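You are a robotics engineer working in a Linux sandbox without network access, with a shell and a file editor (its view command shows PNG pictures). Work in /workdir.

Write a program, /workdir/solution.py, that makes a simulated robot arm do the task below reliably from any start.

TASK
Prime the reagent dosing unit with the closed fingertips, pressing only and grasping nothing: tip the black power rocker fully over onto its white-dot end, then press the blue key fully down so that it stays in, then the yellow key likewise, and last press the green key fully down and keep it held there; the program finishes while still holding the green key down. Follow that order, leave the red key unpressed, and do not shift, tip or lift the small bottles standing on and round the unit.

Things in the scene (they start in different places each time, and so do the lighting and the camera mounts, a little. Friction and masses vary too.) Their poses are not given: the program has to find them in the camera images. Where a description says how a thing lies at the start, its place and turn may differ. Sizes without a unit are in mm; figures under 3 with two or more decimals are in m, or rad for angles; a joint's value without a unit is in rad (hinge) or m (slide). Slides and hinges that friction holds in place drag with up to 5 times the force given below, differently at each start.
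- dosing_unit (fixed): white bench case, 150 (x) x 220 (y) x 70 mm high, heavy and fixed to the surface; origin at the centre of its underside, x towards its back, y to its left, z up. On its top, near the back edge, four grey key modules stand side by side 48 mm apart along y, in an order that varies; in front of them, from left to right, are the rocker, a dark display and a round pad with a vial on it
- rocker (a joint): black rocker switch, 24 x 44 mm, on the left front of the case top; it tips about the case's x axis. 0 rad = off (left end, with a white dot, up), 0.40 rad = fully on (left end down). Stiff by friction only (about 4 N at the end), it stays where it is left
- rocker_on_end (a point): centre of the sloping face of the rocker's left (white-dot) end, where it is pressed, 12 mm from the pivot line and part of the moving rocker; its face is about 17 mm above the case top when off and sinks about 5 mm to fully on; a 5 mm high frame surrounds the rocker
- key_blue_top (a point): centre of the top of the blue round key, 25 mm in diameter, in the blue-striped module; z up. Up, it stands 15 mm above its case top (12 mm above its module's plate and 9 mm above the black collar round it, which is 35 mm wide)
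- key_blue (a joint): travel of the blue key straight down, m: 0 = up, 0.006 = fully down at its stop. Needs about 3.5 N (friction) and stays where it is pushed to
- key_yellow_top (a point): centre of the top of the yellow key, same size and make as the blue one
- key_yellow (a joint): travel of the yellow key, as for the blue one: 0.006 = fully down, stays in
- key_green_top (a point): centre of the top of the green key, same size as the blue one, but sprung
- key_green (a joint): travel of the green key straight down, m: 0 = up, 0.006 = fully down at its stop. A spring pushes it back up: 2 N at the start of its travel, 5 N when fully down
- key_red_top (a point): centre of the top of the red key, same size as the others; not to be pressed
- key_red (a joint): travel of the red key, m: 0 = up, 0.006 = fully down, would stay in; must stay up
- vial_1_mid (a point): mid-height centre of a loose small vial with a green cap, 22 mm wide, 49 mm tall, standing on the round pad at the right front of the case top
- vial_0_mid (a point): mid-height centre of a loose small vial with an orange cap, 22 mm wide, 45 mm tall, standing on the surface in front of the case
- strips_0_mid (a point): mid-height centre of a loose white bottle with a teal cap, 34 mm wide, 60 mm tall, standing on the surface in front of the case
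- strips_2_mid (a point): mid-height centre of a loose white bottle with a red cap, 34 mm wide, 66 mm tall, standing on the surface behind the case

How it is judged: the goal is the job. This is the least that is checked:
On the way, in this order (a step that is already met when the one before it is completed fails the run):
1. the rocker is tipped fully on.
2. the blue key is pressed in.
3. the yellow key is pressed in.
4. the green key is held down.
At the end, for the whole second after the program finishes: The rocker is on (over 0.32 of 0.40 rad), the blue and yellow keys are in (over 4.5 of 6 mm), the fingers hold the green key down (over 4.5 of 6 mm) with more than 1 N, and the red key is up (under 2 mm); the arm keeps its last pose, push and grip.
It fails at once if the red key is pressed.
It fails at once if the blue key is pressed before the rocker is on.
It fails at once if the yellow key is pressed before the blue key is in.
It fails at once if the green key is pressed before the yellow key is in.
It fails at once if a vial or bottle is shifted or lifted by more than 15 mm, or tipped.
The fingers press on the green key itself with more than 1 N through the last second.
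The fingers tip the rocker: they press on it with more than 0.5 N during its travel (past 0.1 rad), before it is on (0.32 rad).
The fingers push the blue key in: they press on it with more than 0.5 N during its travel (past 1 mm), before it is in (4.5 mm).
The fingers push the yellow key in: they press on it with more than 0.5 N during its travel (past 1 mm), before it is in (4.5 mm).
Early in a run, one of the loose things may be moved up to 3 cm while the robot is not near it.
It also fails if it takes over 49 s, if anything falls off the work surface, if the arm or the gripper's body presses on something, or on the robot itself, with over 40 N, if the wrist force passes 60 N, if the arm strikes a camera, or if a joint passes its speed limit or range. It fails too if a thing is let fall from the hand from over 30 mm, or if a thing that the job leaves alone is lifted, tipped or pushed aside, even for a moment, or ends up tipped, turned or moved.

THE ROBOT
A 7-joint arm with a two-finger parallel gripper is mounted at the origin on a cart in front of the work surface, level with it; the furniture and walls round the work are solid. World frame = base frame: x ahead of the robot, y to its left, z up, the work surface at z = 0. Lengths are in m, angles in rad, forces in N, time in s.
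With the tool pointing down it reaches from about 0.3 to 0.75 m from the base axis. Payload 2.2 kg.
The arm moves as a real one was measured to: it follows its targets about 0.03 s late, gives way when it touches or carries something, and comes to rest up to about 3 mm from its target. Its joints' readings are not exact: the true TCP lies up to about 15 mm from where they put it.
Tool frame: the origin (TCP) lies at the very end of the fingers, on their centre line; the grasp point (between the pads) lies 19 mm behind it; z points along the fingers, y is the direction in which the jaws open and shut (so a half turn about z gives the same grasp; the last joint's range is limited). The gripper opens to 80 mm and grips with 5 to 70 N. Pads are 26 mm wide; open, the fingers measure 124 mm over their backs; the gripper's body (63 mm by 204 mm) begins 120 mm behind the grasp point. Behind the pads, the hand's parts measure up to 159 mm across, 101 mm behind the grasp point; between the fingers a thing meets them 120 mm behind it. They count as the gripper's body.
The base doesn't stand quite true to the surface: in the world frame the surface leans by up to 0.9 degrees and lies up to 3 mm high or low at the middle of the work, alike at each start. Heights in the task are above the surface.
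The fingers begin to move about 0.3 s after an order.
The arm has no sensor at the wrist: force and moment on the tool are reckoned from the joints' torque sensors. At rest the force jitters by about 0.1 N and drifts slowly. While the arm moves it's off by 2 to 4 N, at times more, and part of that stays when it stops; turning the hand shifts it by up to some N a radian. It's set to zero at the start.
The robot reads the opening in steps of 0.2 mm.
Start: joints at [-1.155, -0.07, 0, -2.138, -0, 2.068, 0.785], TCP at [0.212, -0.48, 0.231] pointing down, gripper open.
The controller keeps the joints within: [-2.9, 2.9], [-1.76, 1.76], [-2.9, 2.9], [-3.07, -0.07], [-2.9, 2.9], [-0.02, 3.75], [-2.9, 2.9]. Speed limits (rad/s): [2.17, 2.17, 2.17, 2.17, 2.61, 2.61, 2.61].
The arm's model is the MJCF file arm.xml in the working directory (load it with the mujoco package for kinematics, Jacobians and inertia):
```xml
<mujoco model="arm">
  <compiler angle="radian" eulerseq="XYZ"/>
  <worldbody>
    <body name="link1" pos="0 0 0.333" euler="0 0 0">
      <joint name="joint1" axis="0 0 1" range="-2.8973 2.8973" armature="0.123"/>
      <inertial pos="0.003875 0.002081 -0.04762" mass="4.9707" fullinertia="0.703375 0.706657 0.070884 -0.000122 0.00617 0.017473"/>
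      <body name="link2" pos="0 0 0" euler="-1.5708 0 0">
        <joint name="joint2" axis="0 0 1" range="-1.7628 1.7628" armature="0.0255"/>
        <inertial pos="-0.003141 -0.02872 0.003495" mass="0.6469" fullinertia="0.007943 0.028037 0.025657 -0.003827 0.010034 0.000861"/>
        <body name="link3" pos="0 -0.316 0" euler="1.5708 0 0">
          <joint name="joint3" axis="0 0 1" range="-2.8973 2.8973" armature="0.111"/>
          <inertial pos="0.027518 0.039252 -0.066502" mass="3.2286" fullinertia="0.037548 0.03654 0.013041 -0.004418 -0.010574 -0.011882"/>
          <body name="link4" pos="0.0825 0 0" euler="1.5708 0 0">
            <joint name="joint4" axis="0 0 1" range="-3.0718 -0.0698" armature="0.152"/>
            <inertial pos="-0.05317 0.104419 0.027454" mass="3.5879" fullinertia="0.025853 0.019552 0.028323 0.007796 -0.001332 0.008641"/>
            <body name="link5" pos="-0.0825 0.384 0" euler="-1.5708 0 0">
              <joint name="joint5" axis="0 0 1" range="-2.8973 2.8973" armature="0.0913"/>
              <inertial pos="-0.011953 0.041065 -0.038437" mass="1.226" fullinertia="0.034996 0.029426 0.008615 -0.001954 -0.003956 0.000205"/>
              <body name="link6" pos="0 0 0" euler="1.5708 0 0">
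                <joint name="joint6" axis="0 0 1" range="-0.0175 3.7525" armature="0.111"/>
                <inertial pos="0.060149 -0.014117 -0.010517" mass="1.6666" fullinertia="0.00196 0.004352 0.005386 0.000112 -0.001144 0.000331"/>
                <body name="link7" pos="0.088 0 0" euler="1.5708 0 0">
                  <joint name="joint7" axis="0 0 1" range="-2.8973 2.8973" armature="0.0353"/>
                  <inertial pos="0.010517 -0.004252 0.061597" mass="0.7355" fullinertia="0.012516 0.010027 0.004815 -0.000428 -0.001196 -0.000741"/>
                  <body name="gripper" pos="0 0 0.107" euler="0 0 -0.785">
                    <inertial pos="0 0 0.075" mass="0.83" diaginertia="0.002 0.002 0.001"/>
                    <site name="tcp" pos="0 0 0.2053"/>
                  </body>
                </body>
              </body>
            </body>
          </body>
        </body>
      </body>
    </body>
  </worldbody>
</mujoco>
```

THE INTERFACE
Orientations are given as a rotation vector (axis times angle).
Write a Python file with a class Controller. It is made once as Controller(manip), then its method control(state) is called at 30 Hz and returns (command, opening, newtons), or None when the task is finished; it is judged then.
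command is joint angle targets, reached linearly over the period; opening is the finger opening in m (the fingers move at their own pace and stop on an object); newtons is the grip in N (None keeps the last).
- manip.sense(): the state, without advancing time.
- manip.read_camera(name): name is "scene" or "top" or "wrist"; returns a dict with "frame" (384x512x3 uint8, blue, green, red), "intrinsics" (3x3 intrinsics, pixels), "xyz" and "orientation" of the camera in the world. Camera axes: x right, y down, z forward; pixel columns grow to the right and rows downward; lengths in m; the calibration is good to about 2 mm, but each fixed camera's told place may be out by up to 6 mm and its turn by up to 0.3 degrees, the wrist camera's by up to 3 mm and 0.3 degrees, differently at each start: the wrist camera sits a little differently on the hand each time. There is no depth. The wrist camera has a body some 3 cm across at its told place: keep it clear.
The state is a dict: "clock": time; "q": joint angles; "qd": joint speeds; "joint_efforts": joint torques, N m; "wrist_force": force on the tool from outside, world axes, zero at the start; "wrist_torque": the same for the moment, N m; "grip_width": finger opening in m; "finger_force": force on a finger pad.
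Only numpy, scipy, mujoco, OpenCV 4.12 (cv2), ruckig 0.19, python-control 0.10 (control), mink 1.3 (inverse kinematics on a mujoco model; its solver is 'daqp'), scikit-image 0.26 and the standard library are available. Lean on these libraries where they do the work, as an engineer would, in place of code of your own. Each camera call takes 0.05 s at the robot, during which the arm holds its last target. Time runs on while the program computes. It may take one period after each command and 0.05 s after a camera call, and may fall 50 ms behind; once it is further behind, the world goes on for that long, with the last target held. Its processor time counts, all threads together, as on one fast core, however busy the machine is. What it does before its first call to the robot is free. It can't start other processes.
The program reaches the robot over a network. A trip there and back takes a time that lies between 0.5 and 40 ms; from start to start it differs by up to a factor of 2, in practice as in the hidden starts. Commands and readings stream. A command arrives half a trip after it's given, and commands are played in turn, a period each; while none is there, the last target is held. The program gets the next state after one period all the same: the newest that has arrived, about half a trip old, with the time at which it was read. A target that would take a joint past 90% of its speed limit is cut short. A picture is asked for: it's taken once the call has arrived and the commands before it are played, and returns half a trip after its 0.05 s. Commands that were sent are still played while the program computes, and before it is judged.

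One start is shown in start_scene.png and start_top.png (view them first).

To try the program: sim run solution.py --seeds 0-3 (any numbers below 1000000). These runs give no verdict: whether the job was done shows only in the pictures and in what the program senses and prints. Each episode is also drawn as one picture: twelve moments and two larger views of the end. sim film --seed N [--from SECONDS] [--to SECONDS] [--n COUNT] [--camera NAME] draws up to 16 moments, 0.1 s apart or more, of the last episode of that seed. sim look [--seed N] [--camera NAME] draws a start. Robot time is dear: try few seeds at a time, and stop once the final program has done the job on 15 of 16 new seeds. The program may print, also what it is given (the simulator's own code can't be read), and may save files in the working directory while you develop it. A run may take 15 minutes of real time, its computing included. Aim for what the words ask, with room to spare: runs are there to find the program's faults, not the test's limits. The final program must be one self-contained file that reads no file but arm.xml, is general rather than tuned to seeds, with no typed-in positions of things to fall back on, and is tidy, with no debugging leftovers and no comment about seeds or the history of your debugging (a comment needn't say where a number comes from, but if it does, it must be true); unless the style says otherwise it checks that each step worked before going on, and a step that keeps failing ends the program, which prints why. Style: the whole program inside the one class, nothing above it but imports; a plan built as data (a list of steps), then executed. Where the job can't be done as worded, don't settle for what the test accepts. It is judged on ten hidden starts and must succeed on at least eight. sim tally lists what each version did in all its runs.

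View /workdir/start_scene.png

View /workdir/start_top.png

```bash
cd /workdir; ls -la; sim --help; sim run --help; sim look --help; sim film --help; nproc
```

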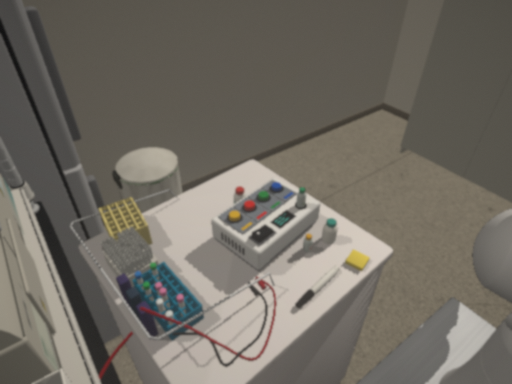

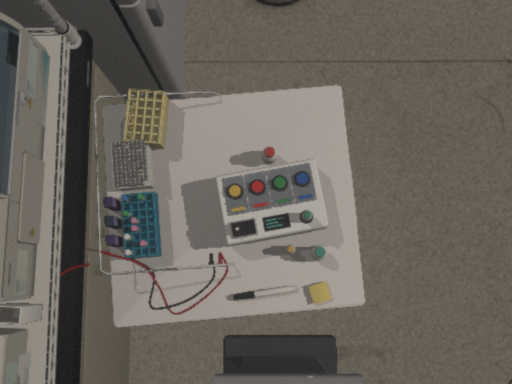

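```text
total 512
drwxr-xr-x  3 agent agent   4096 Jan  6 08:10 .
drwxr-xr-x 23 root  root    4096 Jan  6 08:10 ..
-rw-r--r--  1 agent agent   2538 Jan  1  1970 arm.xml
drwxr-xr-x  2 agent agent   4096 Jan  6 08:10 pics
-rw-r--r--  1 agent agent 226668 Jan  1  1970 start_scene.png
-rw-r--r--  1 agent agent 275917 Jan  1  1970 start_top.png
usage: sim [-h] {run,look,film,tally} ...

positional arguments:
  {run,look,film,tally}

options:
  -h, --help            show this help message and exit
usage: sim run [-h] [--seeds SEEDS] [--film] program

positional arguments:
  program

options:
  -h, --help     show this help message and exit
  --seeds SEEDS
  --film
usage: sim look [-h] [--seed SEED] [--camera CAMERA]

options:
  -h, --help       show this help message and exit
  --seed SEED
  --camera CAMERA
usage: sim film [-h] [--seed SEED] [--from START] [--to STOP] [--n N]
                [--camera CAMERA]

options:
  -h, --help       show this help message and exit
  --seed SEED
  --from START
  --to STOP
  --n N
  --camera CAMERA
4
```

```bash
cd /workdir; for s in 1 2 3 4; do sim look --seed $s; done; sim look --seed 1 --camera wrist; ls pics; sim tally
```

```text
picture: /workdir/pics/look_1.png
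picture: /workdir/pics/look_2.png
picture: /workdir/pics/look_3.png
picture: /workdir/pics/look_4.png
picture: /workdir/pics/look_5.png
look_1.png
look_2.png
look_3.png
look_4.png
look_5.png
no runs yet
```

```bash
cd /workdir; python -c "
import cv2,numpy as np
ims=[cv2.imread(f'pics/look_{i}.png') for i in range(1,6)]
print([i.shape for i in ims])
cv2.imwrite('m.png',np.vstack([np.hstack(ims[:2]),np.hstack(ims[2:4])]))
"
```

View /workdir/m.png

View /workdir/pics/look_5.png

```text
[(384, 512, 3), (384, 512, 3), (384, 512, 3), (384, 512, 3), (384, 512, 3)]
```

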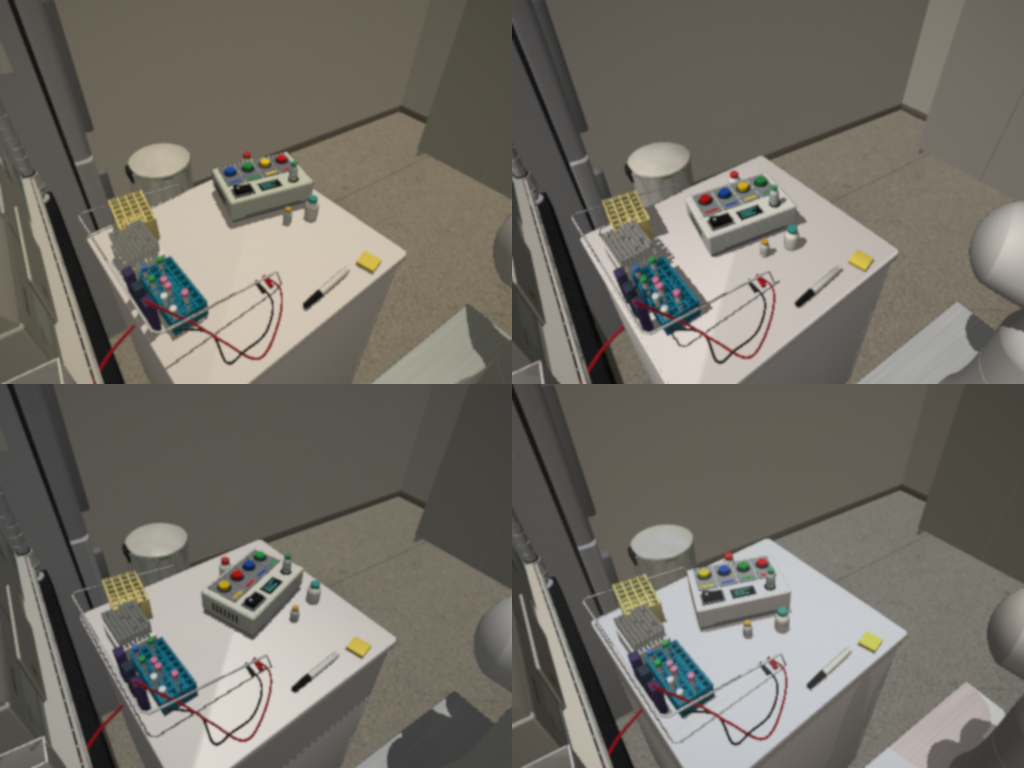

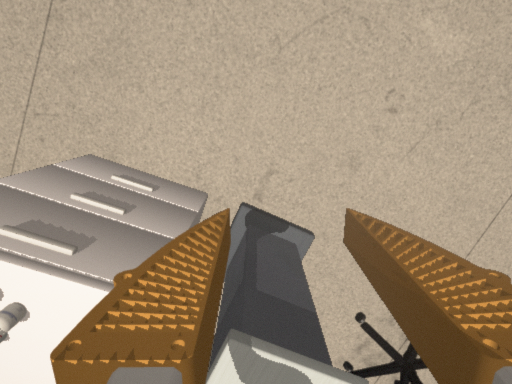

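```bash
cd /workdir; mkdir -p data; cat > probe0.py <<'E'
import numpy as np, pickle, time, glob
class Controller:
    def __init__(s, manip):
        s.m=manip; s.n=0
    def control(s, st):
        s.n+=1
        if s.n==1: s.q=np.array(st['q']); print(st)
        if s.n<45: return s.q,0.0,20
        d={k:s.m.read_camera(k) for k in('scene','top','wrist')}
        d['st']=s.m.sense()
        for k in('scene','top','wrist'): print(k,{a:b for a,b in d[k].items() if a!='frame'})
        print(d['st'])
        pickle.dump(d,open('data/p0_%d.pkl'%len(glob.glob('data/p0_*')),'wb'))
        return None
E
sim run probe0.py --seeds 0-5; ls data pics
```

```text
seed 0: ran (2.99 s)
  peaks (forces smoothed over 0.04 s; joint_speed as a share of its limit): {'wrist_N': 0.07, 'joint_speed': 0.0}
  printed:
    {'clock': 0.0, 'q': array([-1.15501631e+00, -7.08465566e-02,  3.99062588e-05, -2.13989916e+00,
            6.31743008e-07,  2.06769536e+00,  7.85031370e-01]), 'qd': array([-9.54808801e-04, -1.38280375e-03, -8.48372502e-04, -4.10878305e-04,
            6.24777422e-04,  1.25517145e-03,  8.70798734e-05]), 'joint_efforts': array([ -0.03453512, -28.04467398,  -0.11898581,  23.35757911,
             0.5587301 ,   2.62731837,  -0.06969262]), 'wrist_force': array([0., 0., 0.]), 'wrist_torque': array([-0.00175252, -0.0011336 , -0.00263607]), 'finger_force': 0.0, 'grip_width': 0.080456}
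    scene {'intrinsics': array([[364.58675046,   0.        , 250.30552454],
           [  0.        , 364.58675046, 192.7776912 ],
           [  0.        ,   0.        ,   1.        ]]), 'xyz': array([0.01817659, 0.40612853, 0.60640827]), 'orientation': array([-1.12906915,  2.25416225, -1.05997816])}
    top {'intrinsics': array([[632.95903043,   0.        , 258.75993982],
           [  0.        , 632.95903043, 182.29326976],
           [  0.        ,   0.        ,   1.        ]]), 'xyz': array([0.38094847, 0.07646028, 1.38578913]), 'orientation': array([-2.1518772 ,  2.14477167, -0.1700618 ])}
    wrist {'intrinsics': array([[282.32899479,   0.        , 254.43140784],
           [  0.        , 282.32899479, 185.60883094],
           [  0.        ,   0.        ,   1.        ]]), 'xyz': array([ 0.26517069, -0.54063565,  0.41648356]), 'orientation': array([ 0.63213985, -2.99570209, -0.3976656 ])}
    {'clock': 1.6833, 'q': array([-1.15501275e+00, -7.08197582e-02, -8.12666045e-06, -2.14029562e+00,
           -1.06984346e-05,  2.06776977e+00,  7.84994723e-01]), 'qd': array([-0.00027029, -0.00072286,  0.0003331 , -0.0002634 , -0.00029406,
           -0.00011036,  0.00021176]), 'joint_efforts': array([ 5.30281724e-02, -2.78345895e+01, -2.39808687e-02,  2.27563797e+01,
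            5.77431821e-01,  2.39998056e+00, -8.52709814e-02]), 'wrist_force': array([-0.13473047, -0.02240404,  0.11889685]), 'wrist_torque': array([-0.03122321,  0.00867389, -0.00459466]), 'finger_force': 0.0, 'grip_width': 0.000452}
seed 1: ran (2.99 s)
  peaks (forces smoothed over 0.04 s; joint_speed as a share of its limit): {'wrist_N': 0.09, 'joint_speed': 0.0}
  printed:
    {'clock': 0.0, 'q': array([-1.15499637e+00, -7.08282783e-02,  1.20917708e-05, -2.13991902e+00,
            6.26584155e-06,  2.06774811e+00,  7.84991948e-01]), 'qd': array([-0.00081652, -0.0010316 ,  0.00095587,  0.00040723,  0.00074349,
            0.00053734,  0.00035801]), 'joint_efforts': array([ -0.03370693, -28.03851146,  -0.11602326,  23.3649149 ,
             0.5642196 ,   2.62968521,  -0.0697891 ]), 'wrist_force': array([0., 0., 0.]), 'wrist_torque': array([ 0.0026013 , -0.00595166,  0.00176086]), 'finger_force': 0.0, 'grip_width': 0.080456}
    scene {'intrinsics': array([[364.58675046,   0.        , 250.30552454],
           [  0.        , 364.58675046, 192.7776912 ],
           [  0.        ,   0.        ,   1.        ]]), 'xyz': array([0.03433528, 0.42453279, 0.60901807]), 'orientation': array([-1.19392957,  2.21242632, -1.05725423])}
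    top {'intrinsics': array([[632.95903043,   0.        , 258.75993982],
           [  0.        , 632.95903043, 182.29326976],
           [  0.        ,   0.        ,   1.        ]]), 'xyz': array([0.3807456 , 0.06573698, 1.38138315]), 'orientation': array([-2.1430355 ,  2.18305872, -0.14850618])}
    wrist {'intrinsics': array([[282.32899479,   0.        , 254.43140784],
           [  0.        , 282.32899479, 185.60883094],
           [  0.        ,   0.        ,   1.        ]]), 'xyz': array([ 0.26516587, -0.5406313 ,  0.41646919]), 'orientation': array([ 0.63213798, -2.99569287, -0.39770066])}
    {'clock': 1.6833, 'q': array([-1.15503469e+00, -7.08411348e-02,  5.36154293e-05, -2.14033347e+00,
           -1.11597407e-05,  2.06772013e+00,  7.85000189e-01]), 'qd': array([-3.66759041e-04,  3.35886083e-04, -4.20970195e-04,  3.85364846e-04,
           -9.63147513e-04, -2.27141069e-05, -2.90980822e-05]), 'joint_efforts': array([ 1.71870208e-02, -2.78380466e+01, -6.92214179e-02,  2.28341295e+01,
            5.63017760e-01,  2.45479271e+00, -8.58911186e-02]), 'wrist_force': array([-0.14342941, -0.02281267,  0.13590209]), 'wrist_torque': array([-0.00740187,  0.00239439,  0.0036408 ]), 'finger_force': 0.0, 'grip_width': 0.000452}
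seed 2: ran (3.02 s)
  peaks (forces smoothed over 0.04 s; joint_speed as a share of its limit): {'wrist_N': 0.07, 'joint_speed': 0.0}
  printed:
    {'clock': 0.0, 'q': array([-1.15496952e+00, -7.08275957e-02,  2.49193172e-05, -2.13990102e+00,
           -1.54333821e-05,  2.06776411e+00,  7.85005240e-01]), 'qd': array([ 5.80387321e-04, -6.54283039e-04,  5.01557357e-04, -1.10031148e-03,
            6.26743946e-04,  5.48124926e-05,  6.56872833e-05]), 'joint_efforts': array([ -0.03464629, -28.04416795,  -0.12523364,  23.35751189,
             0.56041839,   2.62773661,  -0.07635836]), 'wrist_force': array([0., 0., 0.]), 'wrist_torque': array([ 0.00065513,  0.00341785, -0.00186149]), 'finger_force': 0.0, 'grip_width': 0.080456}
    scene {'intrinsics': array([[364.58675046,   0.        , 250.30552454],
           [  0.        , 364.58675046, 192.7776912 ],
           [  0.        ,   0.        ,   1.        ]]), 'xyz': array([0.01347128, 0.4058917 , 0.61498038]), 'orientation': array([-1.18517491,  2.23233494, -1.06038712])}
    top {'intrinsics': array([[632.95903043,   0.        , 258.75993982],
           [  0.        , 632.95903043, 182.29326976],
           [  0.        ,   0.        ,   1.        ]]), 'xyz': array([0.36688181, 0.05842479, 1.41024184]), 'orientation': array([-2.11576406,  2.17837551, -0.1584326 ])}
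    wrist {'intrinsics': array([[282.32899479,   0.        , 254.43140784],
           [  0.        , 282.32899479, 185.60883094],
           [  0.        ,   0.        ,   1.        ]]), 'xyz': array([ 0.26516853, -0.5406419 ,  0.41648386]), 'orientation': array([ 0.63214032, -2.99570523, -0.39765381])}
    {'clock': 1.7, 'q': array([-1.15501100e+00, -7.08560648e-02,  1.44927072e-05, -2.14027022e+00,
            7.85553207e-06,  2.06773124e+00,  7.84996091e-01]), 'qd': array([-2.43311861e-04, -3.05185139e-04,  5.03123477e-05,  1.72263644e-03,
            3.30919044e-05, -7.22906865e-04, -1.86107629e-04]), 'joint_efforts': array([ 8.37770669e-03, -2.78957817e+01, -7.69058690e-02,  2.27979638e+01,
            5.66784632e-01,  2.44335484e+00, -6.55939625e-02]), 'wrist_force': array([ 0.05850405, -0.23628173,  0.21977258]), 'wrist_torque': array([0.00831091, 0.00809475, 0.01785487]), 'finger_force': 0.0, 'grip_width': 0.000452}
seed 3: ran (3.0 s)
  peaks (forces smoothed over 0.04 s; joint_speed as a share of its limit): {'wrist_N': 0.08, 'joint_speed': 0.0}
  printed:
    {'clock': 0.0, 'q': array([-1.15498887e+00, -7.08311843e-02,  4.99879017e-06, -2.13990329e+00,
            3.31091291e-05,  2.06773760e+00,  7.85011529e-01]), 'qd': array([ 8.67534481e-05, -4.67641096e-04, -2.51798293e-04, -8.80126534e-04,
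            1.68578851e-04, -7.55888481e-04, -5.76371521e-05]), 'joint_efforts': array([ -0.02838972, -28.04153634,  -0.12201625,  23.35188395,
             0.56025818,   2.6313135 ,  -0.06850296]), 'wrist_force': array([0., 0., 0.]), 'wrist_torque': array([-0.00173128, -0.00240679, -0.0036804 ]), 'finger_force': 0.0, 'grip_width': 0.080456}
    scene {'intrinsics': array([[364.58675046,   0.        , 250.30552454],
           [  0.        , 364.58675046, 192.7776912 ],
           [  0.        ,   0.        ,   1.        ]]), 'xyz': array([0.02300431, 0.41759906, 0.61920323]), 'orientation': array([-1.22912735,  2.20914877, -1.06643296])}
    top {'intrinsics': array([[632.95903043,   0.        , 258.75993982],
           [  0.        , 632.95903043, 182.29326976],
           [  0.        ,   0.        ,   1.        ]]), 'xyz': array([0.38215585, 0.05796154, 1.40523378]), 'orientation': array([-2.14189256,  2.16822279, -0.14619924])}
    wrist {'intrinsics': array([[282.32899479,   0.        , 254.43140784],
           [  0.        , 282.32899479, 185.60883094],
           [  0.        ,   0.        ,   1.        ]]), 'xyz': array([ 0.26516946, -0.54063572,  0.41648105]), 'orientation': array([ 0.63213954, -2.99570095, -0.3976702 ])}
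    {'clock': 1.6917, 'q': array([-1.15503456e+00, -7.08121885e-02,  4.49116722e-06, -2.14028494e+00,
            4.57028029e-06,  2.06774446e+00,  7.85019212e-01]), 'qd': array([-2.98943835e-04,  2.97610414e-04, -4.04155147e-05,  4.69082400e-04,
           -3.00398556e-05,  1.52912387e-04,  2.31206028e-04]), 'joint_efforts': array([ 8.12013077e-02, -2.78842611e+01, -1.01341346e-02,  2.28672443e+01,
            5.82436589e-01,  2.46651113e+00, -7.88782933e-02]), 'wrist_force': array([-0.20279115,  0.07409238,  0.01644687]), 'wrist_torque': array([-0.00105256,  0.0058979 , -0.00693884]), 'finger_force': 0.0, 'grip_width': 0.000452}
seed 4: ran (3.0 s)
  peaks (forces smoothed over 0.04 s; joint_speed as a share of its limit): {'wrist_N': 0.07, 'joint_speed': 0.0}
  printed:
    {'clock': 0.0, 'q': array([-1.15499167e+00, -7.08274387e-02,  1.92873082e-05, -2.13988730e+00,
            1.04262720e-05,  2.06773624e+00,  7.84968248e-01]), 'qd': array([-2.82548529e-04, -1.41109836e-03, -4.99327993e-04, -1.87845408e-04,
            5.31277397e-04, -3.69919691e-04, -6.00891072e-05]), 'joint_efforts': array([ -0.03243476, -28.04915532,  -0.12426824,  23.35864202,
             0.55745477,   2.63584945,  -0.07785123]), 'wrist_force': array([0., 0., 0.]), 'wrist_torque': array([ 0.00683605, -0.00490993,  0.00734113]), 'finger_force': 0.0, 'grip_width': 0.080456}
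    scene {'intrinsics': array([[364.58675046,   0.        , 250.30552454],
           [  0.        , 364.58675046, 192.7776912 ],
           [  0.        ,   0.        ,   1.        ]]), 'xyz': array([0.02943867, 0.4284929 , 0.63062168]), 'orientation': array([-1.18539418,  2.24761883, -1.05887719])}
    top {'intrinsics': array([[632.95903043,   0.        , 258.75993982],
           [  0.        , 632.95903043, 182.29326976],
           [  0.        ,   0.        ,   1.        ]]), 'xyz': array([0.38295161, 0.06391876, 1.37800451]), 'orientation': array([-2.11477307,  2.1832683 , -0.177432  ])}
    wrist {'intrinsics': array([[282.32899479,   0.        , 254.43140784],
           [  0.        , 282.32899479, 185.60883094],
           [  0.        ,   0.        ,   1.        ]]), 'xyz': array([ 0.26516847, -0.54063921,  0.41649022]), 'orientation': array([ 0.632141  , -2.99570794, -0.39764347])}
    {'clock': 1.6917, 'q': array([-1.15501241e+00, -7.08266301e-02,  1.11669621e-05, -2.14026440e+00,
            1.81600266e-05,  2.06775763e+00,  7.84983254e-01]), 'qd': array([ 0.00039583, -0.00043074, -0.00019941,  0.000453  , -0.00050271,
           -0.00031239, -0.00038341]), 'joint_efforts': array([ -0.10202552, -27.83302459,  -0.19194527,  22.77972483,
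             0.53017744,   2.42292098,  -0.07694995]), 'wrist_force': array([ 0.10750663, -0.00710781,  0.19356207]), 'wrist_torque': array([ 0.00319635, -0.02332165, -0.00554461]), 'finger_force': 0.0, 'grip_width': 0.000452}
seed 5: ran (3.02 s)
  peaks (forces smoothed over 0.04 s; joint_speed as a share of its limit): {'wrist_N': 0.09, 'joint_speed': 0.0}
  printed:
    {'clock': 0.0, 'q': array([-1.15498736e+00, -7.08485867e-02,  1.41012867e-05, -2.13993371e+00,
            1.42150623e-05,  2.06771118e+00,  7.84962207e-01]), 'qd': array([-0.00047297, -0.00182943,  0.0002224 , -0.00042562,  0.00058542,
           -0.00137321, -0.00060838]), 'joint_efforts': array([ -0.02986439, -28.05065209,  -0.11862019,  23.34904737,
             0.55634273,   2.62620616,  -0.06717778]), 'wrist_force': array([0., 0., 0.]), 'wrist_torque': array([-0.00057772,  0.00154639,  0.00247887]), 'finger_force': 0.0, 'grip_width': 0.080456}
    scene {'intrinsics': array([[364.58675046,   0.        , 250.30552454],
           [  0.        , 364.58675046, 192.7776912 ],
           [  0.        ,   0.        ,   1.        ]]), 'xyz': array([0.02507379, 0.433797  , 0.60750414]), 'orientation': array([-1.16687141,  2.18836952, -1.09363574])}
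    top {'intrinsics': array([[632.95903043,   0.        , 258.75993982],
           [  0.        , 632.95903043, 182.29326976],
           [  0.        ,   0.        ,   1.        ]]), 'xyz': array([0.35722994, 0.06432363, 1.40788994]), 'orientation': array([-2.12393282,  2.16486396, -0.17884047])}
    wrist {'intrinsics': array([[282.32899479,   0.        , 254.43140784],
           [  0.        , 282.32899479, 185.60883094],
           [  0.        ,   0.        ,   1.        ]]), 'xyz': array([ 0.26516579, -0.54063092,  0.41645911]), 'orientation': array([ 0.63213643, -2.99568679, -0.39772399])}
    {'clock': 1.7, 'q': array([-1.15501875e+00, -7.08213422e-02, -1.17869265e-05, -2.14032531e+00,
            1.82835427e-05,  2.06773423e+00,  7.84997869e-01]), 'qd': array([-2.80841047e-04, -9.36030779e-04,  1.43254405e-04,  3.31334978e-04,
            4.43162782e-04,  1.17680652e-03, -6.93933501e-05]), 'joint_efforts': array([  0.03252447, -27.8161014 ,  -0.06240176,  22.74222467,
             0.55271541,   2.3940405 ,  -0.09788898]), 'wrist_force': array([ 0.04346563, -0.02832153,  0.03575213]), 'wrist_torque': array([-0.03341095, -0.01801212, -0.01847701]), 'finger_force': 0.0, 'grip_width': 0.000452}
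seed 0 drawn, picture: /workdir/pics/film_6_0.png
seed 1 drawn, picture: /workdir/pics/film_6_1.png
seed 2 drawn, picture: /workdir/pics/film_6_2.png
seed 3 drawn, picture: /workdir/pics/film_6_3.png
seed 4 drawn, picture: /workdir/pics/film_6_4.png
seed 5 drawn, picture: /workdir/pics/film_6_5.png
6 run
data:
p0_0.pkl
p0_1.pkl
p0_2.pkl
p0_3.pkl
p0_4.pkl
p0_5.pkl

pics:
film_6_0.png
film_6_1.png
film_6_2.png
film_6_3.png
film_6_4.png
film_6_5.png
look_1.png
look_2.png
look_3.png
look_4.png
look_5.png
```

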